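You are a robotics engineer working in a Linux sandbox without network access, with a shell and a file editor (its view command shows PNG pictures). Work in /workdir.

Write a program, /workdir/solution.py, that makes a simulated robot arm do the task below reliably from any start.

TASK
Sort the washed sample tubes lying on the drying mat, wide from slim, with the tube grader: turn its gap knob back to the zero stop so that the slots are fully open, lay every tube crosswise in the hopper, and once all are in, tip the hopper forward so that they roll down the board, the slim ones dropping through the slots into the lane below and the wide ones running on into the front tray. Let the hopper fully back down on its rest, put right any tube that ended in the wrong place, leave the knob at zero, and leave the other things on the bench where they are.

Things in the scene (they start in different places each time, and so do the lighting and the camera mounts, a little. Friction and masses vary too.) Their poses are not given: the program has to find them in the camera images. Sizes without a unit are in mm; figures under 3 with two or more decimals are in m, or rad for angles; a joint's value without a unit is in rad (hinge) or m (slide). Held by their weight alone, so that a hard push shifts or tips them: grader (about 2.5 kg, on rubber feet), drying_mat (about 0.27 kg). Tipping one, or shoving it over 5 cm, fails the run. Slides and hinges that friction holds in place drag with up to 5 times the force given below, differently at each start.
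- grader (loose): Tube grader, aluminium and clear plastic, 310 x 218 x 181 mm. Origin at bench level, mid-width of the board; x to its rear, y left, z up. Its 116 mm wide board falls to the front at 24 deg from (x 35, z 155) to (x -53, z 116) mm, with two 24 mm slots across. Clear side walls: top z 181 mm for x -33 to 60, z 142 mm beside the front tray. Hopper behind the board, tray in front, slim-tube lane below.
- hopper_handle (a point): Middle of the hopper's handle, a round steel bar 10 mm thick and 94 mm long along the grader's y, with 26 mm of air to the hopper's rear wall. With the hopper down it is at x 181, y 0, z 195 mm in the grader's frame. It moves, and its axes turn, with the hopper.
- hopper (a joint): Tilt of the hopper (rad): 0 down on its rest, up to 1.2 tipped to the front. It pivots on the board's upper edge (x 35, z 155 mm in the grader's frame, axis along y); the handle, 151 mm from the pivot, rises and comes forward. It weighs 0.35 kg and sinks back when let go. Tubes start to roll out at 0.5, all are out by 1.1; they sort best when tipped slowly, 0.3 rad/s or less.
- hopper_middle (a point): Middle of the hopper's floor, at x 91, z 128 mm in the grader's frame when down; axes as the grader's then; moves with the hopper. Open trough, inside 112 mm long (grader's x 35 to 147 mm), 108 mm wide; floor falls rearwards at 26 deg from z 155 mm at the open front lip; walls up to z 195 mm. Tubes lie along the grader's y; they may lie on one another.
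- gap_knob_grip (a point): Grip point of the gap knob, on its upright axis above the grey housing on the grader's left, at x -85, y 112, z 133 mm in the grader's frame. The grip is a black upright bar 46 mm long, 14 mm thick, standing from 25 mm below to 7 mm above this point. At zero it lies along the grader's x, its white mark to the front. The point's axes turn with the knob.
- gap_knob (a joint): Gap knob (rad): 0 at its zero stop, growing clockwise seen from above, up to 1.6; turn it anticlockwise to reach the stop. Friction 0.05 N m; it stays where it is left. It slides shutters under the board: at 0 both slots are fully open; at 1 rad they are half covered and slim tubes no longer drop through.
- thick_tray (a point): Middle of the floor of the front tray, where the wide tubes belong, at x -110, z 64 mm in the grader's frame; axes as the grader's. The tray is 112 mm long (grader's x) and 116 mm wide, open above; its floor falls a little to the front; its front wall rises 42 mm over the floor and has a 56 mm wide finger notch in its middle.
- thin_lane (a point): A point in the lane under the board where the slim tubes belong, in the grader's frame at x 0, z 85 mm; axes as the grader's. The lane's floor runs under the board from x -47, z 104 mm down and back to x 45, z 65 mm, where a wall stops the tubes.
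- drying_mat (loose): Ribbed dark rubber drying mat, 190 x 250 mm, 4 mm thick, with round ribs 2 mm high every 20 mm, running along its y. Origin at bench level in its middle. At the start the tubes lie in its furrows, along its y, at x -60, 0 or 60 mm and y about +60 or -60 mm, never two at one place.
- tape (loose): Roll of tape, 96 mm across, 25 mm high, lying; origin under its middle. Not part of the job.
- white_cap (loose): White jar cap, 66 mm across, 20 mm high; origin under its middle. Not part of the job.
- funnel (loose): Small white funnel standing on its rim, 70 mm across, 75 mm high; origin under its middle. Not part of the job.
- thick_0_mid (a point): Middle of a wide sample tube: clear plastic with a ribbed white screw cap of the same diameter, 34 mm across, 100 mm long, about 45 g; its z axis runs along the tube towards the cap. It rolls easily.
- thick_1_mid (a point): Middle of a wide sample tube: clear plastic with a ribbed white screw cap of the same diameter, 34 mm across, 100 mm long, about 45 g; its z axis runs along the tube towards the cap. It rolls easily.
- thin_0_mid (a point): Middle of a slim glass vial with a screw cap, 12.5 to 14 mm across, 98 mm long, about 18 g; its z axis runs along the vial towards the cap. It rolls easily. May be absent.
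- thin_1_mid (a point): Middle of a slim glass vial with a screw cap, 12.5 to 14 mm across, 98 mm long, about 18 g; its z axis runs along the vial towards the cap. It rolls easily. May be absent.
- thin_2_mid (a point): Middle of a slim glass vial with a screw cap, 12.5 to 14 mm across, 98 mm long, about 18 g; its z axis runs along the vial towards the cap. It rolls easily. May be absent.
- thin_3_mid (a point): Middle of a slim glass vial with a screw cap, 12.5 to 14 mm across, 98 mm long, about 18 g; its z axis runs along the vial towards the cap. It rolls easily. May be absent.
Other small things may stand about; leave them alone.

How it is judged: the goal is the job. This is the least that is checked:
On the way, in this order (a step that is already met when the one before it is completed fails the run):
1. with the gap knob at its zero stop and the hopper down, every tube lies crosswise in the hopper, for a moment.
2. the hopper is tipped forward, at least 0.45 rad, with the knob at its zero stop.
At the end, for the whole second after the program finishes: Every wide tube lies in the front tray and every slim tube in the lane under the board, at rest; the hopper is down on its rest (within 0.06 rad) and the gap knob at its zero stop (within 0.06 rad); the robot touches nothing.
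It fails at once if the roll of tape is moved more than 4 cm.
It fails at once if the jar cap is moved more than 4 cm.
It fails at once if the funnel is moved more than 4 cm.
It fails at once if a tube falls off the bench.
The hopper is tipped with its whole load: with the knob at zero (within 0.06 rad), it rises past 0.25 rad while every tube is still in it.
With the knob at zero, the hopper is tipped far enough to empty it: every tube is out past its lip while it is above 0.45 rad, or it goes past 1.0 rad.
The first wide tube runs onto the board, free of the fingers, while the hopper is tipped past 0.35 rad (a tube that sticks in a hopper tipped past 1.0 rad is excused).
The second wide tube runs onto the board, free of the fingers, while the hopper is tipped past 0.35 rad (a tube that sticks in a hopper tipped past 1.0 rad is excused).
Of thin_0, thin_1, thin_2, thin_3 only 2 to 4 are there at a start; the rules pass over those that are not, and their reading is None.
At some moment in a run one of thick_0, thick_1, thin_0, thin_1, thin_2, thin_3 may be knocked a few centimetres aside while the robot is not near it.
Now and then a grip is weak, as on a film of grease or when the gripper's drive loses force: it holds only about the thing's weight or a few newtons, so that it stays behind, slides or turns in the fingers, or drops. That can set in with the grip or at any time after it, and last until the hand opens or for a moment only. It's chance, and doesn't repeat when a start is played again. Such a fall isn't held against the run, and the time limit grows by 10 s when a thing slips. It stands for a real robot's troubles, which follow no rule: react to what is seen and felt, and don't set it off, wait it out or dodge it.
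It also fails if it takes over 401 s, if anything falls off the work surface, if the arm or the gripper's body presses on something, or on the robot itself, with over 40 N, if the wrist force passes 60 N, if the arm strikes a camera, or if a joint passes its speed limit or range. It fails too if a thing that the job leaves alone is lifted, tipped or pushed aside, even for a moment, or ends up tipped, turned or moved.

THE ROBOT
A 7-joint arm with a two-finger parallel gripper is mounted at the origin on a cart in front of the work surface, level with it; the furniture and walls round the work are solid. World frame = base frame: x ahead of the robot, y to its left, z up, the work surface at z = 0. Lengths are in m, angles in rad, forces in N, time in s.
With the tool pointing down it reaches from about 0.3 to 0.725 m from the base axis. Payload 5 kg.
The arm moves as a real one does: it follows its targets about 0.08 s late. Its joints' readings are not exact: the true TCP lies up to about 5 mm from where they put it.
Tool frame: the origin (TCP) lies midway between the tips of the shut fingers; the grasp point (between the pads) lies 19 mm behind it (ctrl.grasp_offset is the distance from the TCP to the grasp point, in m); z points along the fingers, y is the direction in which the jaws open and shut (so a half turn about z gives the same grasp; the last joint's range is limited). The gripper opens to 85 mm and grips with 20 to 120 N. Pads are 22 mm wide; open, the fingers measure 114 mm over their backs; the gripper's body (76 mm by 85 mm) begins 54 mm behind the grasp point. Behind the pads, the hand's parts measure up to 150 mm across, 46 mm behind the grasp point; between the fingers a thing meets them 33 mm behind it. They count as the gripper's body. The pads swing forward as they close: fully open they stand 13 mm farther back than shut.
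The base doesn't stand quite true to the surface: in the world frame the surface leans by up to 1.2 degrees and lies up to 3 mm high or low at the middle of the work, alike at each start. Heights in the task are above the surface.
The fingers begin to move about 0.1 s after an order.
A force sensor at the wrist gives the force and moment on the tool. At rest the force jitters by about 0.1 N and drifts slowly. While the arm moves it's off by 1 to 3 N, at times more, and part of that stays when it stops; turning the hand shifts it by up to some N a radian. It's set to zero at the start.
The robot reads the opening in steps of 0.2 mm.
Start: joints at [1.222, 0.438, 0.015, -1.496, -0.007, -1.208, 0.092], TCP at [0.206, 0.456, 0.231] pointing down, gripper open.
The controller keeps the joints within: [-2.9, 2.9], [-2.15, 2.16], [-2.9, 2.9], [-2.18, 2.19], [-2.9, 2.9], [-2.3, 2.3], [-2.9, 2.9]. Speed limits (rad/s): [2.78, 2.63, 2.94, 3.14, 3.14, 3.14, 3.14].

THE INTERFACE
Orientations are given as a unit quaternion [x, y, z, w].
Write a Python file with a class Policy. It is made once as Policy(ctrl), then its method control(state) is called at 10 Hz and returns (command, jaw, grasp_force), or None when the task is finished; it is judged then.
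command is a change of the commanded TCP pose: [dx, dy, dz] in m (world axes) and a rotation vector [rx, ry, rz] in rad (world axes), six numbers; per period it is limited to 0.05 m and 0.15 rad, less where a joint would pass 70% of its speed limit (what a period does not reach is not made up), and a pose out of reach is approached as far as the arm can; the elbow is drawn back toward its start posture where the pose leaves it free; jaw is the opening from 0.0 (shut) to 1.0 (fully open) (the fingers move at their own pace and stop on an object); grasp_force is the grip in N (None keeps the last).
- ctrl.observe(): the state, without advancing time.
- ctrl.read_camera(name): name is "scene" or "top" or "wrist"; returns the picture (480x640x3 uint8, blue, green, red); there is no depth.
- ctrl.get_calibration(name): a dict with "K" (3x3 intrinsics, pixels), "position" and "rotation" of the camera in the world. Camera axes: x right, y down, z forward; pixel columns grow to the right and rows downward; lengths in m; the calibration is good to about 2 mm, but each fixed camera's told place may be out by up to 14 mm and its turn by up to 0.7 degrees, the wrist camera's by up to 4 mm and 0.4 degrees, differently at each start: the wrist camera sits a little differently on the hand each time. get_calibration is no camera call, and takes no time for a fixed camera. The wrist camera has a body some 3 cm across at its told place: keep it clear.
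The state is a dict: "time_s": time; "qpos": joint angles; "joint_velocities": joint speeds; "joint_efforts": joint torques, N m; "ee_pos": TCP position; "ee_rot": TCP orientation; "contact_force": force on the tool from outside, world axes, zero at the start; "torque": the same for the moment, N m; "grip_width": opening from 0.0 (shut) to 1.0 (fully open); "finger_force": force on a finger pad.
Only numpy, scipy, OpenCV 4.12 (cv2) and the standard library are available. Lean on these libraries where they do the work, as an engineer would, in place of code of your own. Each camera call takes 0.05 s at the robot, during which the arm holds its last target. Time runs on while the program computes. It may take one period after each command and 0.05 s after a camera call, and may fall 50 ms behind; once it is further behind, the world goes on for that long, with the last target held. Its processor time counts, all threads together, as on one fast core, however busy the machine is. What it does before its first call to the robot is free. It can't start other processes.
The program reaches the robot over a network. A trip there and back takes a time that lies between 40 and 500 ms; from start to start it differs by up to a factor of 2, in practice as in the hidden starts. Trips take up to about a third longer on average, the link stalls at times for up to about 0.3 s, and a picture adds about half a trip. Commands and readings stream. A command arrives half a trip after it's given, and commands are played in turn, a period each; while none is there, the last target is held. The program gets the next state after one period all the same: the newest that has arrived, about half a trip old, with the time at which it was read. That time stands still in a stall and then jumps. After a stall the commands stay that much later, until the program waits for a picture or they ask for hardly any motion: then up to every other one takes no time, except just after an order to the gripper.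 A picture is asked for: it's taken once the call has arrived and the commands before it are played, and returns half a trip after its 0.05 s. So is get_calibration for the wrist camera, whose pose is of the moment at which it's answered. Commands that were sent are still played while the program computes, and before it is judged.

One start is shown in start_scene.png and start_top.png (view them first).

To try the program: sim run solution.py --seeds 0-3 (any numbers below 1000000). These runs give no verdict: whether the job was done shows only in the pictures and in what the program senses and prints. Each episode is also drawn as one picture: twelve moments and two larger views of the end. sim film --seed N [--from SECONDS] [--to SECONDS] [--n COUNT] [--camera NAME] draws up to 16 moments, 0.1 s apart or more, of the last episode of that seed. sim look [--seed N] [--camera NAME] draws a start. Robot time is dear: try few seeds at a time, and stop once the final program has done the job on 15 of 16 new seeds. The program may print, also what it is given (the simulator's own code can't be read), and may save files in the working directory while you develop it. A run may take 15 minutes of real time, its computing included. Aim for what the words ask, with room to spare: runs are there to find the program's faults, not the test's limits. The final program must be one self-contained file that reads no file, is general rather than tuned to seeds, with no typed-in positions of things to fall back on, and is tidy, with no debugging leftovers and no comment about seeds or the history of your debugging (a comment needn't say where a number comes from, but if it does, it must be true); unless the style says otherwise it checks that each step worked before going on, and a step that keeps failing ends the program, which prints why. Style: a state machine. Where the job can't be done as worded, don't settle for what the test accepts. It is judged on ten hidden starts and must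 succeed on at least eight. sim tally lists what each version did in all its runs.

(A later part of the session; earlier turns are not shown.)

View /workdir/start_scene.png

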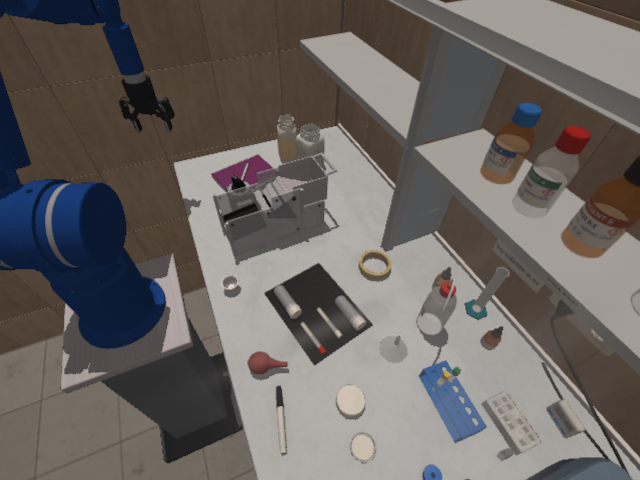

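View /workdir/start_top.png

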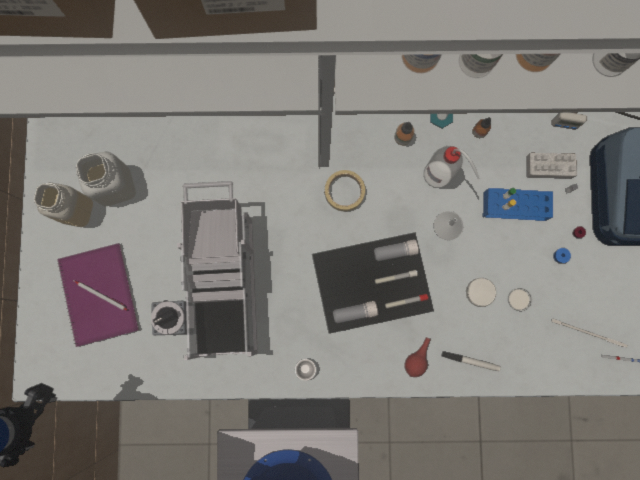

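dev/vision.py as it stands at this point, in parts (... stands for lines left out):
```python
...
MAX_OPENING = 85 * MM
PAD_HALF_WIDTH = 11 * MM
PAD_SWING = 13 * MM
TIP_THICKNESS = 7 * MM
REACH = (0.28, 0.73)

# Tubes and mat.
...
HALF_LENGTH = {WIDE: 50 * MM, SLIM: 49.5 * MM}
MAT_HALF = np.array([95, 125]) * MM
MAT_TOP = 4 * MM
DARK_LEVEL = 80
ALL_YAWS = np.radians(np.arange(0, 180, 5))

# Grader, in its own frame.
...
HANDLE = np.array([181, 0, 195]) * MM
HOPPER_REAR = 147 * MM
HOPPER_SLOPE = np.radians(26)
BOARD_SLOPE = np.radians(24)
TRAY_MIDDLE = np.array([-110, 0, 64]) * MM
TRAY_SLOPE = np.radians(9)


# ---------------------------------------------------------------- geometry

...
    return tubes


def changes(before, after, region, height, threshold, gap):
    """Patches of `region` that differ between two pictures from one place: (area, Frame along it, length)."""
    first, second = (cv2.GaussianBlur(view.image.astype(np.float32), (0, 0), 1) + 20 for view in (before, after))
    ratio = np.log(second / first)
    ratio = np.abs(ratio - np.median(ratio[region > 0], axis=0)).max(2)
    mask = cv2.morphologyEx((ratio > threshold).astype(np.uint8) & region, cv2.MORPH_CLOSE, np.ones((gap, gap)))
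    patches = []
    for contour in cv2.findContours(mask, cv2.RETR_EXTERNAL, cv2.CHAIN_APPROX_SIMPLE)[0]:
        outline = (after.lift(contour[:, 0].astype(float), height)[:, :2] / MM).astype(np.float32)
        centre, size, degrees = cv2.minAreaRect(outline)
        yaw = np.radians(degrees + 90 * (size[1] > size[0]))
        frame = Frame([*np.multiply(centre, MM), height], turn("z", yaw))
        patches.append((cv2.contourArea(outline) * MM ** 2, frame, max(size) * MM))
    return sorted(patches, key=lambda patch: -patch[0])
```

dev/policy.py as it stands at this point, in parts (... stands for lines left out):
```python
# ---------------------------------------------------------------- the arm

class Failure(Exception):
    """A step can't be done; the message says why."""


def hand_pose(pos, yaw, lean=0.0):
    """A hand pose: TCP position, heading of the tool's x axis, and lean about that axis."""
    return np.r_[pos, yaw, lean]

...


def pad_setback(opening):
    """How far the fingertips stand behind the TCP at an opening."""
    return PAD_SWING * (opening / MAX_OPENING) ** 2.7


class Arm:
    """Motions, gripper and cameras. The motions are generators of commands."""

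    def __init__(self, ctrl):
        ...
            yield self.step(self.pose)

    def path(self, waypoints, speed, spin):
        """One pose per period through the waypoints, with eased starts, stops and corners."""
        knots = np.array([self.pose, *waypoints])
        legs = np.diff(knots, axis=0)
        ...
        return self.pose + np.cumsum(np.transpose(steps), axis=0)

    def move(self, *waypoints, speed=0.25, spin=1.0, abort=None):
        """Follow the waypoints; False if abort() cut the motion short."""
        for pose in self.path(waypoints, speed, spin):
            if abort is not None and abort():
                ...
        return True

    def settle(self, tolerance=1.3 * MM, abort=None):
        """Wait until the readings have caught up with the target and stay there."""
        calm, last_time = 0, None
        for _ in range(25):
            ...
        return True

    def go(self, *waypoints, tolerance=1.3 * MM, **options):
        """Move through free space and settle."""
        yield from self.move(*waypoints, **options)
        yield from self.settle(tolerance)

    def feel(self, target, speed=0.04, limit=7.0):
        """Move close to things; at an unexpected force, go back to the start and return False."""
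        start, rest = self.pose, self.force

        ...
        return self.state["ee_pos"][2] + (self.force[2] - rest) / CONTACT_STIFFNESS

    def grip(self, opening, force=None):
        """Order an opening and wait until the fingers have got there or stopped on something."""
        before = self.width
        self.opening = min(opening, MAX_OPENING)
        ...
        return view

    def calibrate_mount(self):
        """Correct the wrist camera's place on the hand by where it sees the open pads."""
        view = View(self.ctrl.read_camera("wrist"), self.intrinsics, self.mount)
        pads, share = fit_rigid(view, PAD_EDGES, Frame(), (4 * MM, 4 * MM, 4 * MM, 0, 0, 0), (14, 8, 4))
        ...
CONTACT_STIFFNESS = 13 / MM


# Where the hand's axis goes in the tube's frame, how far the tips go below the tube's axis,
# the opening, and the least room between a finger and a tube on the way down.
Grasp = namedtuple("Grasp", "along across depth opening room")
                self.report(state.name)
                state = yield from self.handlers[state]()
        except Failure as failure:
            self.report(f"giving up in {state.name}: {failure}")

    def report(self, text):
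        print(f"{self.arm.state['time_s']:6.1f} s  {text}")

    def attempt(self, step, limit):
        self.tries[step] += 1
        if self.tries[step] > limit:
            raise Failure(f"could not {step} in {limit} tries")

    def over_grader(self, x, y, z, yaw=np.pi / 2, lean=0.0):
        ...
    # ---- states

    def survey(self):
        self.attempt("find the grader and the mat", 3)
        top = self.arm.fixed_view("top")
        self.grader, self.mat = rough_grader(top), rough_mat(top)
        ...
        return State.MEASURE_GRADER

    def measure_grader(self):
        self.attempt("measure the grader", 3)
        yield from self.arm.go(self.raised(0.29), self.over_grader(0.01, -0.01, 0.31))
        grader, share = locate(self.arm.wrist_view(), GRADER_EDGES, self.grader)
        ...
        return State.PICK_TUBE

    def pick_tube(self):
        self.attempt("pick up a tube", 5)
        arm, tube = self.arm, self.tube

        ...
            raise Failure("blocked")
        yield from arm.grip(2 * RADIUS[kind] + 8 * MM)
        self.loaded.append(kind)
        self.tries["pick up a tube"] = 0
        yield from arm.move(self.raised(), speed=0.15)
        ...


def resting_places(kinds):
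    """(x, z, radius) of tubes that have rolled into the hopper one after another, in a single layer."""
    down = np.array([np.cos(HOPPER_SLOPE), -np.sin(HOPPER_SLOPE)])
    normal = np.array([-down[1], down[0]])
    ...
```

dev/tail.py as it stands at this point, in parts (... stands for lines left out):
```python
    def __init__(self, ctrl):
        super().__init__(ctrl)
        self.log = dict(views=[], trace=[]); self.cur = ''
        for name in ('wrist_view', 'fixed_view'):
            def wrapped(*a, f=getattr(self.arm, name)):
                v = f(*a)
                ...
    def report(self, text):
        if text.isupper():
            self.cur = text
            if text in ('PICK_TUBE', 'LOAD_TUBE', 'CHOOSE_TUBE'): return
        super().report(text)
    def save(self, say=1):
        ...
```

```bash
cd /workdir/dev; python3 - <<'E'
s=open('vision.py').read()
s=s.replace('''def changes(before, after, region, height, threshold, gap):
    """Patches of `region` that differ between two pictures from one place: (area, Frame along it, length)."""''','''# A patch's frame has x along its longer side.
Patch = namedtuple("Patch", "frame length area")


def changes(before, after, region, height, threshold, speck):
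    """Patches of `region` thicker than `speck` pixels that differ between two pictures, the largest first."""''')
s=s.replace('''    mask = cv2.morphologyEx((ratio > threshold).astype(np.uint8) & region, cv2.MORPH_CLOSE, np.ones((gap, gap)))
''','''    mask = cv2.morphologyEx((ratio > threshold).astype(np.uint8) & region, cv2.MORPH_OPEN, np.ones((speck, speck)))
    mask = cv2.morphologyEx(mask, cv2.MORPH_CLOSE, np.ones((speck + 4, speck + 4)))
''')
s=s.replace('''patches.append((cv2.contourArea(outline) * MM ** 2, frame, max(size) * MM))
    return sorted(patches, key=lambda patch: -patch[0])''','''patches.append(Patch(frame, max(size) * MM, cv2.contourArea(outline) * MM ** 2))
    return sorted(patches, key=lambda patch: -patch.area)


def mat_mask(view, mat, margin):
    return view.covered(mat(box([*(-MAT_HALF - margin), 0], [*(MAT_HALF + margin), MAT_TOP])))


def clutter_outlines(top, mat):
    """Points on the outlines of whatever stands round the mat, from the top picture."""
    smooth = cv2.GaussianBlur(np.log(top.image.astype(np.float32) + 20), (0, 0), 1)
    slope = np.hypot(*np.gradient(smooth, axis=(0, 1))).max(2)
    pixels = np.argwhere((slope > 0.035) & (mat_mask(top, mat, 10 * MM) == 0))[:, ::-1]
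    return top.lift(pixels.astype(float), CLUTTER_HEIGHT / 2)''')
s=s.replace("DARK_LEVEL = 80\n","CLUTTER_HEIGHT = 30 * MM\nDARK_LEVEL = 80\n")
s=s.replace("TIP_THICKNESS = 7 * MM\nREACH = (0.28, 0.73)","TIP_THICKNESS = 8 * MM\nREACH = (0.28, 0.715)")
s=s.replace("""BOARD_SLOPE = np.radians(24)
""","""BOARD_MIDDLE = np.array([-9, 0, 135.5]) * MM
BOARD_SLOPE = np.radians(24)
BOARD_HALF = np.array([48, 58]) * MM
UPPER_SLOT = np.array([9.5, 0, 143.5]) * MM
""").replace("TRAY_SLOPE = np.radians(9)\n","TRAY_SLOPE = np.radians(9)\nTRAY_HALF = np.array([56, 58]) * MM\n")
open('vision.py','w').write(s)
E
cat > policy.py <<'E'


# ---------------------------------------------------------------- planning

TIP_BELOW_AXIS = {WIDE: 8 * MM, SLIM: 3.8 * MM}
FINGER_ROOM = {WIDE: 6 * MM, SLIM: 8.5 * MM}
ENOUGH_ROOM = 2 * MM

# Where the hand's axis goes in the tube's frame, how far the fingertips go below the tube's axis,
# the opening, the least room between a finger and anything else, and the width once gripped.
Grasp = namedtuple("Grasp", "along across depth opening room width")
# The shut fingers come down at `start` in the tube's frame and push it along its axis to `end`.
Slide = namedtuple("Slide", "cost tube start end free")

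# The hand's underside behind the fingers, in the tool frame: links, body and camera.
HAND_POINTS = np.array([*product((-19, 19), range(-44, 45, 8), [-45]), *product((-19, 19), range(-68, 69, 8), [-65]),
                        *product(range(-38, 39, 9), (-43, 43), [-73]),
                        *product(range(60, 101, 8), (-18, 0, 18), [-124])]) * MM
# Footprints and heights of the grader's tall parts: x from, x to, y from, y to, top.
GRADER_BLOCKS = np.array([(-174, -38, -74, -56, 146), (-174, -38, 56, 74, 146), (-38, 192, -74, -53, 200),
                          (-38, 192, 53, 74, 200), (143, 192, -56, 56, 203), (-127, -43, 74, 154, 146)]) * MM


def hits_grader(grader, pose):
    x, y, z = grader.local(Frame(pose[:3], hand_rotation(pose).as_matrix())(HAND_POINTS)).T[:, :, None]
    x0, x1, y0, y1, top = GRADER_BLOCKS.T
    return ((x > x0) & (x < x1) & (y > y0) & (y < y1) & (z < top)).any()


def obstacles(tube, tubes, clutter=()):
    """Discs (x, y, radius) in a tube's frame that stand for the other tubes and the clutter near it."""
    discs = [(*p[:2], BODY_RADIUS[other.kind]) for other in tubes if other is not tube
             for p in tube.frame.local(axis_points(other, 0.9))]
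    near = tube.frame.local(np.reshape(clutter, (-1, 3)))
    discs += [(x, y, 0) for x, y, _ in near[np.hypot(*near.T[:2]) < 0.13]]
    return np.reshape(discs, (-1, 3))


def plan_grasp(kind, discs):
    """The grasp that leaves the fingers most room between a tube and the obstacles."""
    radius = BODY_RADIUS[kind]
    x, y, size = discs.T
    plans = []
    for along in np.array([0, 8, -8, 16, -16, 24, -24, 30, -30]) * MM:
        beside = np.abs(x - along) < PAD_HALF_WIDTH + 7 * MM
        gaps = np.abs(y) - size - radius - TIP_THICKNESS
        rooms = [np.min(gaps[beside & side] / 2, initial=FINGER_ROOM[kind]) for side in (y > 0, y <= 0)]
        least = min(rooms)
        left, right = np.clip(rooms, 1.5 * MM, max(least, 0) + 4 * MM)
        plans.append((0.03 * abs(along) - min(least, 3.5 * MM),
                      Grasp(along, (left - right) / 2, TIP_BELOW_AXIS[kind], 2 * radius + left + right, least,
                            2 * radius - MM)))
    return min(plans)[1]


def plan_slides(tube, discs, centre):
    """Ways to push a crowded tube along its axis until it can be gripped, favouring those towards `centre`."""
    x, y, size = discs.T
    half = HALF_LENGTH[tube.kind]
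    for way, across in product((1, -1), (0, 3 * MM, -3 * MM)):
        for shift in np.arange(16, 81, 8) * MM:
            if plan_grasp(tube.kind, discs - [way * shift, 0, 0]).room > 3 * MM:
                shift += 5 * MM
                start, end = -way * (half + PAD_HALF_WIDTH + 8 * MM), way * (shift - half - PAD_HALF_WIDTH)
                swept = np.abs(x - (start + end) / 2) < abs(end - start) / 2 + PAD_HALF_WIDTH + 7 * MM
                blocked = swept & (np.abs(y - across) < 1.2 * size + TIP_THICKNESS + 2 * MM)
                bumped = (np.abs(x - way * shift) < half) & (np.abs(y) < 0.8 * (size + RADIUS[tube.kind]))
                cost = (shift + 3 * abs(across) + np.linalg.norm(tube.frame([way * shift, 0, 0]) - centre)
                        + 0.08 * bumped.any() + 0.2 * blocked.any())
                if not (blocked & (size > 0)).any():
                    yield Slide(cost, tube, (start, across), (end, across), not blocked.any())
                break


def resting_places(kinds):
    """(x, z, radius) of tubes that have rolled into the hopper one after another, in a single layer."""
    down = np.array([np.cos(HOPPER_SLOPE), -np.sin(HOPPER_SLOPE)])
    normal = np.array([-down[1], down[0]])
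    radii = np.array([RADIUS[kind] for kind in kinds])
    first = (HOPPER_REAR - PIVOT[0] - radii[0] * (1 + normal[0])) / down[0]
    runs = first - np.r_[0, np.cumsum(2 * np.sqrt(radii[1:] * radii[:-1]))]
    return np.c_[PIVOT[::2] + np.outer(runs, down) + np.outer(radii, normal), radii]


def hopper_release(load, kind):
    """(x, z) of a tube's axis when it is let go, the fingertips just clear of the floor and the load."""
    *others, (x, _, radius) = resting_places([*load, kind])
    finger = radius + 13 * MM
    if x < PIVOT[0] + 12 * MM:
        # It would come to rest at the very lip: lay it on top of the load, towards the rear wall.
        return 108 * MM, max(z + r for _, z, r in others) + radius + 5 * MM
    x = min(x, 76 * MM if kind == WIDE else 58 * MM)
    floor = PIVOT[2] - max(x - finger - PIVOT[0], 0) * np.tan(HOPPER_SLOPE)
    tops = [z + r for other_x, z, r in others if other_x - r < x + finger]
    return x, max([floor, *tops]) + TIP_BELOW_AXIS[kind] + 4 * MM


# ---------------------------------------------------------------- the arm

CREEP_SPEED = 2 * MM


def hand_pose(pos, yaw, lean=0.0):
    """A hand pose: TCP position, heading of the tool's x axis, and lean about that axis."""
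    return np.r_[pos, yaw, lean]


def hand_rotation(pose):
    return Rotation.from_euler("ZX", [pose[3], np.pi - pose[4]])


def pose_at(frame, x, y, z):
    """The hand at a point of a frame, pointing down the frame's z with its own x along the frame's."""
    return hand_pose(frame([x, y, z]), frame.yaw, -np.arcsin(frame.rot[2, 1]))


def pad_setback(opening):
    """How far the fingertips stand behind the TCP at an opening."""
    return PAD_SWING * (opening / MAX_OPENING) ** 2.7


class Arm:
    """Motions, gripper and cameras. The motions are generators of commands."""

    def __init__(self, ctrl):
        self.ctrl = ctrl
        self.state = ctrl.observe()
        self.opening, self.grip_force = MAX_OPENING, 40.0
        self.pose = hand_pose(self.tool.pos, self.tool.yaw)
        self.rotation = Rotation.from_quat(self.state["ee_rot"])
        told = ctrl.get_calibration("wrist")
        self.intrinsics = told["K"]
        self.mount = self.tool.inverse() * quat_frame(told["position"], told["rotation"])

    @property
    def tool(self):
        return quat_frame(self.state["ee_pos"], self.state["ee_rot"])

    @property
    def force(self):
        return np.array(self.state["contact_force"])

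    @property
    def width(self):
        return self.state["grip_width"] * MAX_OPENING

    def raised(self, height):
        """The present target, lifted to at least a height."""
        return hand_pose([*self.pose[:2], max(self.pose[2], height)], *self.pose[3:])

    def step(self, pose):
        rotation = hand_rotation(pose)
        command = np.r_[pose[:3] - self.pose[:3], (rotation * self.rotation.inv()).as_rotvec()]
        self.pose, self.rotation = np.array(pose), rotation
        return command, self.opening / MAX_OPENING, self.grip_force

    def wait(self, seconds):
        for _ in range(round(seconds / PERIOD)):
            yield self.step(self.pose)

    def path(self, waypoints, speed, spin):
        """One pose per period through the waypoints, with eased starts, stops and corners."""
        knots = np.array([self.pose, *waypoints])
        legs = np.diff(knots, axis=0)
        durations = np.maximum(np.linalg.norm(legs[:, :3], axis=1) / speed, np.abs(legs[:, 3:]).max(1) / spin)
        times = np.r_[0, np.cumsum(durations + 1e-6)]
        ticks = np.linspace(0, times[-1], int(np.ceil(times[-1] / PERIOD)) + 1)
        window = np.hanning(9 if speed > 0.1 else 5)[1:-1]
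        steps = [np.convolve(np.diff(np.interp(ticks, times, axis)), window / window.sum()) for axis in knots.T]
        return self.pose + np.cumsum(np.transpose(steps), axis=0)

    def move(self, *waypoints, speed=0.25, spin=1.0, abort=None):
        """Follow the waypoints; False if abort() cut the motion short."""
        for pose in self.path(waypoints, speed, spin):
            if abort is not None and abort():
                return False
            yield self.step(pose)
        return True

    def settle(self, tolerance=1.5 * MM, abort=None):
        """Wait until the readings have caught up with the target and stay there."""
        calm, last_time = 0, None
        for _ in range(25):
            if abort is not None and abort():
                return False
            if self.state["time_s"] != last_time:
                last_time = self.state["time_s"]
                off = np.linalg.norm(self.state["ee_pos"] - self.pose[:3])
                turned = (Rotation.from_quat(self.state["ee_rot"]) * self.rotation.inv()).magnitude()
                calm = calm + 1 if off < tolerance and turned < 6 * tolerance else 0
            if calm >= 3:
                break
            yield self.step(self.pose)
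        return True

    def go(self, *waypoints, tolerance=1.5 * MM, **options):
        """Move through free space and settle."""
        yield from self.move(*waypoints, **options)
        yield from self.settle(tolerance)

    def feel(self, *waypoints, speed, limit=6.0):
        """Move close to things; at an unexpected force, go back to the start and return False."""
        start, rest = self.pose, self.force

        def blocked():
            return np.linalg.norm(self.force - rest) > limit

        if (yield from self.move(*waypoints, speed=speed, abort=blocked)) and (yield from self.settle(abort=blocked)):
            return True
        yield from self.go(start, speed=0.1, tolerance=3 * MM)
        return False

    def creep(self, target, clearance):
        """Creep down to the target; on touching something, stop `clearance` above that instead."""
        rest, start = self.force[2], self.pose

        def touching():
            return self.force[2] - rest > 2.5

        if (yield from self.move(target, speed=CREEP_SPEED, abort=touching)) and (
                yield from self.settle(abort=touching)):
            return
        # Joint friction keeps the hand pressed down after a short retreat, so draw well back first.
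        up = unit(start[:3] - target[:3])
        touched = self.state["ee_pos"]
        yield from self.move(hand_pose(touched + up * 16 * MM, *target[3:]), speed=0.1)
        yield from self.wait(0.4)
        yield from self.go(hand_pose(touched + up * clearance, *target[3:]), speed=0.015)

    def grip(self, opening, force=None):
        """Order an opening and wait until the fingers have got there or stopped on something."""
        before = self.width
        self.opening = min(opening, MAX_OPENING)
        self.grip_force = force or self.grip_force
        still, last = 0, (self.state["time_s"], before)
        for _ in range(30):
            yield self.step(self.pose)
            if self.state["time_s"] != last[0]:
                started = abs(self.width - before) > MM or abs(self.width - self.opening) < MM
                still = still + 1 if started and abs(self.width - last[1]) < 0.3 * MM else 0
                last = (self.state["time_s"], self.width)
            if still >= 2:
                break

    def top_view(self):
        told = self.ctrl.get_calibration("top")
        return View(self.ctrl.read_camera("top"), told["K"], quat_frame(told["position"], told["rotation"]))

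    def wrist_view(self):
        """A wrist picture with the hand masked out."""
        image = self.ctrl.read_camera("wrist")
        self.state = self.ctrl.observe()
        view = View(image, self.intrinsics, self.tool * self.mount)
        gap, tip = self.width / 2 - 1.5 * MM, -pad_setback(self.width) - MM
        finger = [(x, y, z) for x in (-PAD_HALF_WIDTH, PAD_HALF_WIDTH)
                  for y, z in ((gap, tip), (gap + 0.012, tip), (gap, tip - 0.04), (gap + 0.025, tip - 0.02))]
        links = [(x, y, z) for x in (-0.02, 0.018)
                 for y, z in ((gap, tip - 0.04), (gap + 0.03, tip - 0.03), (0.08, -0.07), (0.015, -0.07))]
        for part, side in product((finger, links), (1, -1)):
            view.usable[view.covered(self.tool(np.multiply(part, [1, side, 1]))) > 0] = 0
        view.usable[450:] = 0
        return view

    def calibrate_mount(self):
        """Correct the wrist camera's place on the hand by where it sees the open pads."""
        view = View(self.ctrl.read_camera("wrist"), self.intrinsics, self.mount)
        pads, share = fit_rigid(view, PAD_EDGES, Frame(), (4 * MM, 4 * MM, 4 * MM, 0, 0, 0), (14, 8, 4))
        if share >= 0.8:
            self.mount = pads.inverse() * self.mount
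        return share >= 0.8


# ---------------------------------------------------------------- the job

CARRY_HEIGHT = 0.235
FULL_TILT = 1.1
KNOB_TOLERANCE = 0.04


class Failure(Exception):
    """A step can't be done; the message says why."""


class State(Enum):
    SURVEY = auto()         # top picture: grader, mat, number of tubes
    FIND_GRADER = auto()
    CHECK_KNOB = auto()
    TURN_KNOB = auto()
    VIEW_EMPTY = auto()     # picture of the empty grader, to compare later ones with
    CHOOSE_TUBE = auto()
    SEARCH_BENCH = auto()   # for tubes that have left the mat
    AIM = auto()            # close look at the chosen tube
    SLIDE_TUBE = auto()     # away from a neighbour that leaves no room for a finger
    TAKE_TUBE = auto()
    CHECK_GRIP = auto()     # where the tube sits in the fingers, seen over the dark mat
    LOAD_TUBE = auto()
    CHECK_LOAD = auto()
    PUT_ON_MAT = auto()
    TIP_HOPPER = auto()
    INSPECT = auto()
    PUT_RIGHT = auto()      # a missorted tube into the tray or through the slot
    DONE = auto()


class Place(Enum):
    MAT = auto()
    BENCH = auto()
    TRAY = auto()
    BOARD = auto()


class Policy:
    def __init__(self, ctrl):
        self.arm = Arm(ctrl)
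        self.home = self.arm.pose
        self.grader = self.dial = self.mat = self.knob_angle = None
        self.first_top = self.top_mat = self.clutter = None
        self.viewpoint = self.empty_view = self.last_view = None
        self.on_mat = []            # tubes last seen on the mat
        self.outside = Counter()    # tubes known to be outside the grader, by kind
        self.missing = Counter()    # tubes that were searched for in vain
        self.load = []              # kinds in the hopper, in the order of loading
        self.tipped = False
        self.tube = self.place = self.grasp = self.slide = self.overhang = None
        self.set_aside = False      # the tube being taken is only in the way
        self.released = False
        self.tries = Counter()
        self.handlers = {state: getattr(self, state.name.lower()) for state in State if state != State.DONE}
        self.commands = self.run()

    def control(self, state):
        self.arm.state = state
        return next(self.commands, None)

    def run(self):
        state = State.SURVEY
        try:
            while state != State.DONE:
                self.report(state.name)
                state = yield from self.handlers[state]()
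            self.report("done: the tubes are sorted")
        except Failure as failure:
            self.report(f"giving up in {state.name}: {failure}")

    def report(self, text):
        print(f"{self.arm.state['time_s']:6.1f} s  {text}")

    def attempt(self, step, limit):
        self.tries[step] += 1
        if self.tries[step] > limit:
            raise Failure(f"could not {step} in {limit} tries")

    def over_grader(self, x, y, z, yaw=np.pi / 2, lean=0.0):
        return hand_pose(self.grader([x, y, z]), self.grader.yaw + yaw, lean)

    def over_mat(self, x, y, z):
        return hand_pose(self.mat([x, y, z]), self.mat.yaw + np.pi / 2)

    def look_from(self, *waypoints, tolerance=2 * MM):
        """Rise clear of everything, open the hand and take a wrist picture at the last waypoint."""
        if self.arm.pose[2] < CARRY_HEIGHT - 0.02:
            yield from self.arm.move(self.arm.raised(CARRY_HEIGHT), speed=0.2)
        self.arm.opening = MAX_OPENING
        yield from self.arm.go(*waypoints, tolerance=tolerance)
        return self.arm.wrist_view()

    # ---- grader and knob

    def survey(self):
        self.attempt("find the grader and the mat", 3)
        top = self.arm.top_view()
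        self.grader, mat = rough_grader(top), rough_mat(top)
        if self.grader is None or mat is None or not self.arm.calibrate_mount():
            yield from self.arm.go(self.arm.pose + [0.01, -0.03, 0.02, 0.3, 0])
            return State.SURVEY
        self.first_top, self.home = top, self.arm.pose
        self.mat = self.top_mat = fit_rigid(top, MAT_EDGES, mat, (3 * MM, 3 * MM, 0, 0, 0, 0.03), (4, 2))[0]
        self.clutter = self.mat.local(clutter_outlines(top, self.mat))
        tubes = find_tubes(top, self.mat * Frame([0, 0, MAT_TOP]), MAT_HALF, yaws=CROSSWISE)
        self.outside = Counter(tube.kind for tube in tubes) | Counter({WIDE: 2, SLIM: 2})
        self.report(f"{self.outside[WIDE]} wide and {self.outside[SLIM]} slim tubes")
        return State.FIND_GRADER

    def find_grader(self):
        self.attempt("measure the grader", 3)
        x = 0.02 * self.tries["measure the grader"] - 0.01
        view = yield from self.look_from(self.arm.raised(0.29), self.over_grader(x, -0.01, 0.31), tolerance=1.3 * MM)
        grader, share = locate(view, GRADER_EDGES, self.grader)
        if share < 0.55:
            return State.FIND_GRADER
        self.grader = grader
        return State.CHECK_KNOB

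    def check_knob(self):
        self.attempt("see the knob at zero", 6)
        self.arm.opening = MAX_OPENING
        x = KNOB[0] - 0.035 + 0.005 * self.tries["see the knob at zero"]
        yield from self.arm.go(self.over_grader(x, KNOB[1], 0.2, yaw=0))
        view = self.arm.wrist_view()
        self.dial, _ = fit_rigid(view, DIAL_EDGES, self.grader, (4 * MM, 4 * MM, 0, 0, 0, 0), (10, 5, 3))
        self.knob_angle = read_knob(view, self.dial)
        if self.knob_angle is None:
            return State.CHECK_KNOB
        self.report(f"knob at {self.knob_angle:.2f} rad")
        at_stop = self.knob_angle < KNOB_TOLERANCE and self.tries["turn the knob to its stop"]
        return State.VIEW_EMPTY if at_stop else State.TURN_KNOB

    def turn_knob(self):
        self.attempt("turn the knob to its stop", 4)
        arm, height, opening = self.arm, KNOB[2] - 13 * MM, 38 * MM

        def pose(z, angle):
            return hand_pose(self.dial([*KNOB[:2], z]), self.grader.yaw - angle)

        arm.opening = opening
        yield from arm.go(pose(KNOB_TOP + 15 * MM, self.knob_angle), tolerance=2.5 * MM)
        if (yield from arm.feel(pose(height, self.knob_angle), speed=0.04)):
            yield from arm.grip(0, 25)
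            yield from arm.move(pose(height, min(0.08, self.knob_angle)), spin=0.6, speed=0.05)
            # A little past zero, so that the stop sets the angle; the fingers give that much.
            yield from arm.move(pose(height, -0.03), spin=0.2, speed=0.05)
            yield from arm.wait(0.6)
            yield from arm.grip(opening)
        yield from arm.move(pose(0.18, 0) if arm.pose[3] > self.grader.yaw else arm.raised(0.185), speed=0.1)
        return State.CHECK_KNOB

    def view_empty(self):
        self.viewpoint = self.over_grader(0.03, -0.035, 0.275)
        self.empty_view = self.last_view = yield from self.look_from(self.viewpoint, tolerance=1.3 * MM)
        self.track_grader(self.empty_view)
        return State.CHOOSE_TUBE

    def track_grader(self, view):
        grader, share = fit_rigid(view, GRADER_EDGES, self.grader, (3 * MM, 3 * MM, 0, 0, 0, 0.01), (10, 6, 3))
        self.report(f"track {(self.grader.inverse() * grader).pos / MM} {(self.grader.inverse() * grader).yaw / MM:.0f} {share:.2f}")
        if share > 0.4:
            self.grader = grader

    # ---- picking up

    def choose_tube(self):
        view = yield from self.look_from(self.over_mat(0, 0, CARRY_HEIGHT), tolerance=2.5 * MM)
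        mat, share = locate(view, MAT_EDGES, self.mat)
        if share < 0.5:
            self.attempt("measure the mat", 3)
            return State.CHOOSE_TUBE
        self.mat = mat
        self.on_mat = find_tubes(view, self.mat * Frame([0, 0, MAT_TOP]), MAT_HALF)
        self.report(f"mat {[(t.kind, np.round(self.mat.local(t.frame.pos)[:2] / MM)) for t in self.on_mat]}")
        if self.on_mat:
            # The wide tubes go in first, to lie at the hopper's rear and follow the slim ones down the board.
            self.tube = max(self.on_mat, key=lambda tube: (
                RADIUS[tube.kind], plan_grasp(tube.kind, obstacles(tube, self.on_mat)).room))
            self.place = Place.MAT
            return State.AIM
        if +self.outside:
            return State.SEARCH_BENCH
        return State.INSPECT if self.tipped else State.TIP_HOPPER

    def search_bench(self):
        """With the arm back at its start, and so its shadow too, a stray tube is what is new in the top picture."""
        self.attempt("fetch a tube from the bench", 5)
        arm = self.arm
        via = hand_pose(self.grader([0, 0, 0.3]), self.home[3])
        above_home = hand_pose([*self.home[:2], 0.3], self.home[3])
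        yield from arm.go(arm.raised(0.28), via, above_home, self.home, tolerance=2 * MM)
        top = arm.top_view()
        yield from arm.move(above_home, via)
        to_world = self.mat * self.top_mat.inverse()
        grader = to_world.inverse() * self.grader
        region = 1 - (mat_mask(top, self.top_mat, 4 * MM) | top.covered(grader(box((-0.17, -0.065, 0), (0.19, 0.065, 0.19)))))
        for patch in changes(self.first_top, top, region, 0.01, 0.06, 1):
            frame = to_world * patch.frame
            if patch.area > 600 * MM ** 2 and 0.05 < patch.length < 0.2 and (
                    REACH[0] < np.hypot(*frame.pos[:2]) < REACH[1] and np.linalg.norm(frame.pos - self.home[:3]) > 0.3):
                likelier = (WIDE, SLIM) if patch.area > 2400 * MM ** 2 else (SLIM, WIDE)
                kind = next(kind for kind in likelier if self.outside[kind] > 0)
                self.tube, self.place = Tube(kind, frame * Frame([0, 0, RADIUS[kind] - 0.01])), Place.BENCH
                return State.AIM
        self.report(f"not found within reach on the bench: {dict(+self.outside)}")
        self.missing, self.outside = self.missing + self.outside, Counter()
        return State.INSPECT if self.tipped else State.TIP_HOPPER

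    def facing(self, tube):
        """The tube with its x axis the way the hand's can go: camera to the left if the grader allows."""
        ends = [tube.frame, tube.frame * Frame(rot=turn("z", np.pi))]
        for frame in sorted(ends, key=lambda frame: abs(frame.yaw - 0.6)):
            if abs(frame.yaw) < 2.2 and not hits_grader(self.grader, pose_at(frame, 0, 0, -TIP_BELOW_AXIS[tube.kind])):
                return Tube(tube.kind, frame)
        raise Failure(f"the hand has no room at a {tube.kind} tube: it lies too close to a wall of the grader")

    def aim(self):
        self.attempt("pick up a tube", 6)
        arm, sought = self.arm, self.facing(self.tube)
        hover = pose_at(sought.frame, -0.045, 0, 0.075)
        if hits_grader(self.grader, hover):
            hover = pose_at(sought.frame, 0, 0, 0.075)
        overhead = hand_pose([*hover[:2], CARRY_HEIGHT], *hover[3:])
        yield from arm.go(*([hover] if self.in_the_open(hover) else [overhead, hover]), tolerance=1.8 * MM)
        view = arm.wrist_view()
        if self.place == Place.MAT:
            tubes = find_tubes(view, self.mat * Frame([0, 0, MAT_TOP]), MAT_HALF)
        else:
            retry = self.tries["pick up a tube"] > 1
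            tubes = find_tubes(view, sought.frame * Frame([0, 0, -RADIUS[sought.kind]]),
                               (0.05, 0.04) if retry else (0.025, 0.016), [sought.kind],
                               ALL_YAWS if retry else np.radians(np.arange(-15, 16, 3)), dark=False)[:1]
        same = [tube for tube in tubes if tube.kind == sought.kind
                and (self.place == Place.BENCH or np.linalg.norm(tube.frame.pos - sought.frame.pos) < 0.02)]
        if not same:
            return State.CHOOSE_TUBE
        self.tube, self.set_aside = self.facing(same[0]), False
        self.on_mat = [tube for tube in self.on_mat if not overlap(tube, self.tube)]
        tubes = [self.tube, *(self.facing(tube) for tube in tubes if tube is not same[0])]
        clutter = self.mat(self.clutter)
        self.grasp = plan_grasp(self.tube.kind, obstacles(self.tube, tubes, clutter))
        self.report(f"aim {sought.frame.local(self.tube.frame.pos) / MM} {np.array(self.grasp) / MM}")
        if self.grasp.room < ENOUGH_ROOM and self.tries["pick up a tube"] < 5:
            crowded = [tube for tube in tubes if plan_grasp(tube.kind, obstacles(tube, tubes, clutter)).room < ENOUGH_ROOM]
            slides = [slide for tube in crowded for slide in plan_slides(tube, obstacles(tube, tubes, clutter), self.mat.pos)]
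            if slides:
                self.slide = min(slides, key=lambda slide: slide.cost)
                return State.SLIDE_TUBE
        return State.TAKE_TUBE

    def in_the_open(self, pose):
        """Whether the hand can come and go there on a slant, as it can over the mat well away from the grader."""
        return self.place == Place.MAT and pose[3] > 0.5 and self.grader.local(pose[:3])[1] < -0.19

    def slide_tube(self):
        arm, (_, tube, start, end, free) = self.arm, self.slide
        self.report(f"slide {np.array([*start, *end]) / MM} {free}")
        height = -0.25 * RADIUS[tube.kind] if self.place == Place.MAT else 0
        arm.opening = 0
        yield from arm.go(pose_at(tube.frame, *start, 0.06), pose_at(tube.frame, *start, 0.035), speed=0.12)
        if (yield from arm.feel(pose_at(tube.frame, *start, height), speed=0.02 if free else CREEP_SPEED)):
            yield from arm.feel(pose_at(tube.frame, *end, height), speed=0.025)
            backed_off = arm.pose + np.r_[tube.frame.rot[:, 0] * np.sign(start[0]) * 4 * MM, 0, 0]
            yield from arm.move(backed_off, speed=0.03)
        yield from arm.move(arm.raised(0.06), speed=0.1)
        return State.CHOOSE_TUBE

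    def take_tube(self):
        arm, grasp, (kind, frame) = self.arm, self.grasp, self.tube

        def at(height):
            return pose_at(frame, grasp.along, grasp.across, height)

        arm.opening = grasp.opening
        crowded = grasp.room < ENOUGH_ROOM
        above = at(0.035 if crowded else RADIUS[kind] + 10 * MM)
        if self.place in (Place.TRAY, Place.BOARD):
            yield from arm.move(hand_pose([*at(0.08)[:2], CARRY_HEIGHT], *above[3:]), at(0.08))
        yield from arm.go(above, speed=0.12)
        unsure = kind == SLIM and self.place != Place.MAT
        if crowded or unsure or self.tries["pick up a tube"] > 2:
            if not crowded:
                yield from arm.go(at(RADIUS[kind] + 3 * MM), speed=0.03)
            yield from arm.creep(at(-grasp.depth - 8 * MM * (kind == SLIM)), 2.5 * MM)
        elif not (yield from arm.feel(at(-grasp.depth), speed=0.03 if grasp.room > 3.5 * MM else 0.008)):
            return self.start_over()
        yield from arm.grip(0, 40)
        self.report(f"grip {arm.width / MM:.1f} {arm.force}")
        if not self.holding():
            yield from arm.grip(grasp.opening)
            yield from arm.move(at(0.06), speed=0.08)
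            return self.start_over()
        self.overhang = self.see_overhang(10 * MM) if self.place == Place.MAT else None
        lifted = at(0.045)
        yield from arm.move(lifted, speed=0.1)
        if not self.in_the_open(lifted):
            yield from arm.move(arm.raised(CARRY_HEIGHT), speed=0.2)
        if self.place in (Place.TRAY, Place.BOARD):
            self.outside[kind] += round(grasp.width / (2 * BODY_RADIUS[kind]))
            self.overhang = -grasp.along if self.tipped else None
        if self.set_aside:
            return State.PUT_ON_MAT
        return State.CHECK_GRIP if self.overhang is None else self.delivery()

    def start_over(self):
        self.report("the tube was not gripped")
        if self.place in (Place.MAT, Place.BENCH):
            return State.CHOOSE_TUBE
        return State.INSPECT if self.tipped else State.CHECK_LOAD

    def delivery(self):
        return State.PUT_RIGHT if self.tipped else State.LOAD_TUBE

    def holding(self):
        return abs(self.arm.width - self.grasp.width) < max(3 * MM, 0.1 * self.grasp.width)

    def see_overhang(self, reach):
        """How far the held tube's middle lies along the tool's x; None unless its end shows on a dark ground."""
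        view = self.arm.wrist_view()
        shifts = np.arange(-reach, reach, 0.25 * MM) - self.grasp.along
        held = Tube(self.tube.kind, self.arm.tool * Frame([0, 0, -self.grasp.depth]))
        contrast = end_contrast(view, held, shifts)[0]
        self.report(f"overhang {shifts[contrast.argmax()] / MM:.1f} {contrast.max():.2f}")
        return shifts[contrast.argmax()] if contrast.max() > 0.5 else None

    def free_spot(self):
        """(x, y) of the stretch of furrow that is farthest from the tubes on the mat."""
        def room(spot):
            stretch = self.mat([(spot[0], spot[1] + y, 0) for y in np.linspace(-0.05, 0.05, 11)])
            return min([0.06, *(level_distance(stretch, axis_points(t)) - RADIUS[t.kind] for t in self.on_mat)])

        return max(product((0, 0.02, -0.02, 0.06, -0.06), (0, 0.05, -0.05)), key=room)

    def bring_over_mat(self):
        """Carry the held tube to a free spot low over the mat, and return the spot."""
        x, y = self.free_spot()
        y -= self.overhang or 0
        high = self.arm.pose[2] > 0.15
        yield from self.arm.go(*[self.over_mat(x, y, CARRY_HEIGHT)] * high, self.over_mat(x, y, 0.06), tolerance=3 * MM)
        return x, y

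    def check_grip(self):
        yield from self.bring_over_mat()
        if not self.holding():
            self.report("the tube slipped out")
            return State.CHOOSE_TUBE
        self.overhang = self.see_overhang(25 * MM)
        return State.PUT_ON_MAT if self.overhang is None or abs(self.overhang) > 33 * MM else self.delivery()

    def put_on_mat(self):
        arm = self.arm
        x, y = yield from self.bring_over_mat()
        if self.holding():
            height = MAT_TOP + RADIUS[self.tube.kind] - self.grasp.depth + 5 * MM
            yield from arm.go(self.over_mat(x, y, height), speed=0.03)
            yield from arm.grip(arm.width + 8 * MM)
        yield from arm.move(arm.raised(0.07), speed=0.08)
        return State.INSPECT if self.set_aside and self.tipped else State.CHOOSE_TUBE

    # ---- loading and tipping

    def carry_to(self, x, z):
        """Bring the held tube in from the side and centre it between the walls; False if it was lost."""
        entry = x + 0.02 * (x > 0) * (x < 0.08)
        waypoints = [self.over_grader(x, -self.overhang, z)]
        if self.grader.local(self.arm.pose[:3])[1] < -0.1:
            waypoints[:0] = [self.over_grader(entry, y, CARRY_HEIGHT) for y in (-0.15, -0.04)]
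        yield from self.arm.go(*waypoints)
        if not self.holding():
            self.report("the tube slipped out")
        return self.holding()

    def lower_and_release(self, x, z):
        """Lower the held tube until its axis is at (x, 0, z) and let go; False if it caught on something."""
        arm = self.arm
        final = self.over_grader(x, -self.overhang, z - self.grasp.depth)
        if not (yield from arm.feel(final, speed=0.04, limit=4.5)):
            self.report("the tube caught on the way down")
            self.attempt("lower a tube into the grader", 4)
            yield from arm.move(arm.raised(CARRY_HEIGHT + 0.02), speed=0.1)
            return False
        yield from arm.grip(2 * RADIUS[self.tube.kind] + 8 * MM)
        yield from arm.move(arm.raised(CARRY_HEIGHT), speed=0.15)
        self.tries["pick up a tube"] = 0
        return True

    def load_tube(self):
        x, z = hopper_release(self.load, self.tube.kind)
        self.released = False
        if (yield from self.carry_to(x, 0.215)):
            self.grader, _ = fit_rigid(self.arm.wrist_view(), GRADER_EDGES, self.grader, (MM, MM, 0, 0, 0, 0), (6, 4, 3))
            self.released = yield from self.lower_and_release(x, z)
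            if not self.released and self.holding():
                return State.PUT_ON_MAT
        return State.CHECK_LOAD

    def hopper_changes(self, before, after):
        inside = after.covered(self.grader(box((0.04, -0.05, 0.14), (0.143, 0.05, 0.19)))) & after.usable
        patches = changes(before, after, inside, self.grader([0, 0, 0.15])[2], 0.1, 5)
        self.report(f"hopper {[(round(p.area / MM ** 2), round(p.length / MM), round(self.skew(p.frame), 2)) for p in patches[:3]]}")
        return [patch for patch in patches if patch.area > 350 * MM ** 2 and patch.length > 40 * MM]

    def skew(self, frame):
        """The angle between a frame's x axis and the crosswise direction."""
        return abs(wrap(frame.yaw - self.grader.yaw - np.pi / 2, np.pi))

    def check_load(self):
        view = yield from self.look_from(self.viewpoint)
        arrived, kind = self.hopper_changes(self.last_view, view), self.tube.kind
        self.last_view = view
        if arrived:
            self.outside[kind] -= 1
            if self.skew(arrived[0].frame) > 0.35:
                self.report("a tube seems to lie askew in the hopper")
        else:
            self.report("the tube does not show in the hopper")
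        if arrived or self.released:
            self.load.append(kind)
        self.released = False
        return State.CHOOSE_TUBE

    def tip_hopper(self):
        self.attempt("tip the hopper", 4)
        arm, opening = self.arm, 24 * MM
        give = np.zeros(3)      # how far the hand has yielded, in the hopper's axes

        def pose(tilt, back=0.0):
            # The hand leans towards the robot and turns half as far as the hopper, which keeps it off the shelf.
            lean = 0.2 + 0.5 * tilt
            bar = PIVOT + turn("y", -tilt) @ (HANDLE - PIVOT + give)
            return self.over_grader(*(bar + (13 * MM - back) * np.array([np.sin(lean), 0, -np.cos(lean)])), lean=lean)

        def swing(tilt, rate):
            """One period along the arc, yielding to forces across it; returns the tilt and the force along it."""
            force = (arm.force - rest) @ self.grader.rot @ turn("y", -tilt)
            outward = unit(HANDLE - PIVOT)
            for axis in (outward, np.array([0, 1, 0])):
                excess = force @ axis - np.clip(force @ axis, -2, 2)
                give[:] = np.clip(give + 0.015 * MM * excess * axis, -10 * MM, 10 * MM)
            yield arm.step(pose(tilt + rate * PERIOD))
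            return tilt + rate * PERIOD, force @ np.cross(outward, [0, 1, 0])

        def held():
            return arm.width > 5 * MM

        yield from arm.move(arm.raised(CARRY_HEIGHT))
        arm.opening = opening
        yield from arm.go(self.over_grader(0.1, -0.03, 0.27), pose(0, 0.065), pose(0, 0.03), tolerance=2 * MM)
        rest, tilt, emptied = arm.force, 0.0, False
        if (yield from arm.feel(pose(0), speed=0.025)):
            yield from arm.grip(0, 20)
            while held() and tilt < FULL_TILT:
                tilt, _ = yield from swing(tilt, 0.2 if tilt < 0.35 else 0.12)
            for _ in range(15):
                yield from swing(tilt, 0)
            emptied, along = held(), 0.0
            while held() and tilt > 0.01 and not (tilt < 0.12 and along > 8):
                tilt, along = yield from swing(tilt, -0.25 if tilt > 0.2 else -0.08)
            yield from arm.wait(0.4)
            yield from arm.grip(opening if held() else 0)
            self.report(f"give {give / MM} tilt {tilt:.3f}")
        yield from arm.move(pose(tilt, 0.065), speed=0.08)
        if not emptied:
            self.report("the handle slipped out")
            view = yield from self.look_from(self.viewpoint)
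            self.track_grader(view)
            return State.TIP_HOPPER
        self.tipped = True
        return State.INSPECT

    # ---- checking the result

    def inspect(self):
        view = yield from self.look_from(self.viewpoint)
        self.track_grader(view)
        self.hopper_changes(self.empty_view, view)
        view = yield from self.look_from(self.over_grader(-0.11, -0.055, 0.22))
        return State.DONE

    def put_right(self):
        x, z = (-0.105, 0.092) if self.tube.kind == WIDE else (UPPER_SLOT[0], UPPER_SLOT[2] + 15 * MM)
        if not (yield from self.carry_to(x, 0.215)):
            return State.CHOOSE_TUBE
        if not (yield from self.lower_and_release(x, z)):
            self.set_aside = False
            return State.PUT_ON_MAT
        self.outside[self.tube.kind] -= 1
        return State.INSPECT
E
sed -i 's/^ALL_YAWS = .*/&\nCROSSWISE = np.radians(np.arange(78, 103, 4))/' vision.py
sed -i "s/'fixed_view'/'top_view'/; s/('PICK_TUBE', 'LOAD_TUBE', 'CHOOSE_TUBE')/('AIM', 'TAKE_TUBE', 'LOAD_TUBE', 'CHOOSE_TUBE', 'CHECK_LOAD', 'SURVEY', 'FIND_GRADER', 'CHECK_KNOB', 'VIEW_EMPTY')/" tail.py
cat vision.py policy.py tail.py > run.py; cd ..; time sim run dev/run.py --seeds 2,4 2>&1 || true
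```

```text
seed 2: ran (184.78 s, 5.72 s of it while the program computed)
  peaks (forces smoothed over 0.04 s; joint_speed as a share of its limit): {'wrist_N': 24.65, 'joint_speed': 0.39}
  printed:
       0.2 s  2 wide and 3 slim tubes
      10.9 s  knob at 0.62 rad
      10.9 s  TURN_KNOB
    log 73b912c0
      22.8 s  knob at -0.00 rad
      27.4 s  track [-0.27  0.09 -0.  ] 6 0.62
      30.3 s  mat [('slim', array([ 0., 61.])), ('slim', array([61., 64.])), ('slim', array([-60., -62.])), ('wide', array([ -0., -62.])), ('wide', array([ 60., -67.]))]
      33.2 s  aim [-0.26 -0.56  0.  ] [ 0.  0.  8. 45.  6. 32.]
      38.1 s  grip 32.4 [-2.8   2.69 16.42]
      38.7 s  overhang -1.5 1.10
      50.0 s  hopper [(3282, 99, np.float64(0.01))]
      52.9 s  mat [('slim', array([20., 60.])), ('slim', array([-60., -61.])), ('slim', array([-0., 61.])), ('wide', array([ 60., -67.]))]
      55.8 s  aim [ 0.49  0.71 -0.  ] [ 0.  0.  8. 45.  6. 32.]
      60.9 s  grip 32.4 [-2.52  3.65 21.43]
      61.5 s  overhang -2.2 1.09
      73.2 s  hopper [(3241, 103, np.float64(0.01))]
      76.2 s  mat [('slim', array([20., 60.])), ('slim', array([-60., -62.])), ('slim', array([-0., 61.]))]
      79.6 s  aim [-0.75  0.27  0.  ] [ 0.   0.   3.8 29.   8.5 11. ]
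      84.7 s  grip 12.2 [-0.05  0.15 -0.07]
      85.3 s  overhang 0.0 1.33
      96.1 s  hopper [(448, 47, np.float64(0.01)), (162, 19, np.float64(0.01))]
      99.1 s  mat [('slim', array([20., 60.])), ('slim', array([-0., 61.]))]
     101.9 s  aim [ 1.28  2.5  -0.  ] [ 0.   -1.25  3.8  17.5  -0.09 11.  ]
     101.9 s  SLIDE_TUBE
     101.9 s  slide [68.5  0.  15.5  0. ] False
     131.3 s  mat [('slim', array([20., 60.])), ('slim', array([ 2., 14.]))]
     134.1 s  aim [-3.48  1.86 -0.  ] [24.   0.   3.8 29.   8.5 11. ]
     138.8 s  grip 10.4 [-0.48  1.97  5.18]
     139.4 s  overhang -24.7 1.30
     150.3 s  hopper [(428, 47, np.float64(0.02)), (340, 24, np.float64(0.03)), (19, 6, np.float64(1.56))]
     153.2 s  mat [('slim', array([ 2., 14.]))]
     156.1 s  aim [-0.07  1.98 -0.  ] [ 0.   0.   3.8 29.   8.5 11. ]
     160.6 s  grip 10.4 [-1.16  1.27  8.52]
     161.2 s  overhang 0.3 1.31
     171.6 s  hopper [(376, 26, np.float64(0.03)), (347, 46, np.float64(0.02))]
     171.6 s  the tube does not show in the hopper
     174.5 s  mat []
     174.5 s  SEARCH_BENCH
     183.1 s  giving up in AIM: the hand has no room at a slim tube: it lies too close to a wall of the grader
    log 73b912c0
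seed 4: ran (149.46 s, 4.66 s of it while the program computed)
  peaks (forces smoothed over 0.04 s; joint_speed as a share of its limit): {'wrist_N': 18.76, 'joint_speed': 0.38}
  printed:
       0.2 s  2 wide and 3 slim tubes
      10.4 s  knob at 0.86 rad
      10.4 s  TURN_KNOB
    log 62e2c069
      22.4 s  knob at 0.00 rad
      27.1 s  track [0.14 0.73 0.  ] -6 0.57
      30.1 s  mat [('slim', array([ 0., 65.])), ('slim', array([-60., -58.])), ('slim', array([  1., -56.])), ('wide', array([-61.,  60.])), ('wide', array([61., 59.]))]
      33.1 s  aim [-0.75 -0.41  0.  ] [ 0.  0.  8. 45.  6. 32.]
      38.1 s  grip 32.4 [3.37 3.21 8.  ]
      38.6 s  overhang -2.0 0.69
      49.5 s  hopper [(3442, 100, np.float64(0.01))]
      52.4 s  mat [('slim', array([ 0., 65.])), ('slim', array([-60., -58.])), ('slim', array([  1., -56.])), ('wide', array([61., 59.]))]
      55.1 s  aim [-0.25  0.07  0.  ] [ 0.  0.  8. 45.  6. 32.]
      59.9 s  grip 32.4 [-3.43  3.05 18.32]
      60.4 s  overhang -2.0 0.68
      71.3 s  hopper [(2553, 105, np.float64(0.02))]
      74.4 s  mat [('slim', array([ 0., 64.])), ('slim', array([-60., -58.])), ('slim', array([  1., -56.]))]
      77.2 s  aim [-0.75  0.31  0.  ] [ 0.   0.   3.8 29.   8.5 11. ]
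      81.7 s  grip 10.2 [-0.22  0.68  8.11]
      82.2 s  overhang 0.8 1.27
      92.7 s  hopper [(93, 15, np.float64(1.45)), (18, 7, np.float64(0.05)), (18, 7, np.float64(0.05))]
      92.7 s  the tube does not show in the hopper
      95.7 s  mat [('slim', array([-60., -58.])), ('slim', array([  1., -56.]))]
      98.7 s  aim [-1.  -0.7  0. ] [ 0.   0.   3.8 29.   8.5 11. ]
     103.1 s  grip 10.2 [ 0.99 -0.47  1.48]
     103.7 s  overhang -0.2 1.34
     114.5 s  hopper [(324, 23, np.float64(0.02)), (32, 14, np.float64(0.09)), (13, 5, np.float64(0.04))]
     114.5 s  the tube does not show in the hopper
     117.4 s  mat [('slim', array([  1., -56.]))]
     120.2 s  aim [ 0.25 -0.3   0.  ] [ 0.   0.   3.8 29.   8.5 11. ]
     124.5 s  grip 10.4 [-0.67  1.48  8.17]
     125.0 s  overhang -2.5 1.36
     136.2 s  hopper [(421, 25, np.float64(0.0)), (21, 8, np.float64(0.03)), (12, 5, np.float64(0.02))]
     136.2 s  the tube does not show in the hopper
     139.3 s  mat []
     139.3 s  SEARCH_BENCH
     147.7 s  giving up in AIM: the hand has no room at a slim tube: it lies too close to a wall of the grader
    log 62e2c069
seed 2 drawn, picture: /workdir/pics/film_15_2.png
seed 4 drawn, picture: /workdir/pics/film_15_4.png
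2 run

real	3m11.600s
user	0m0.027s
sys	0m0.004s
```

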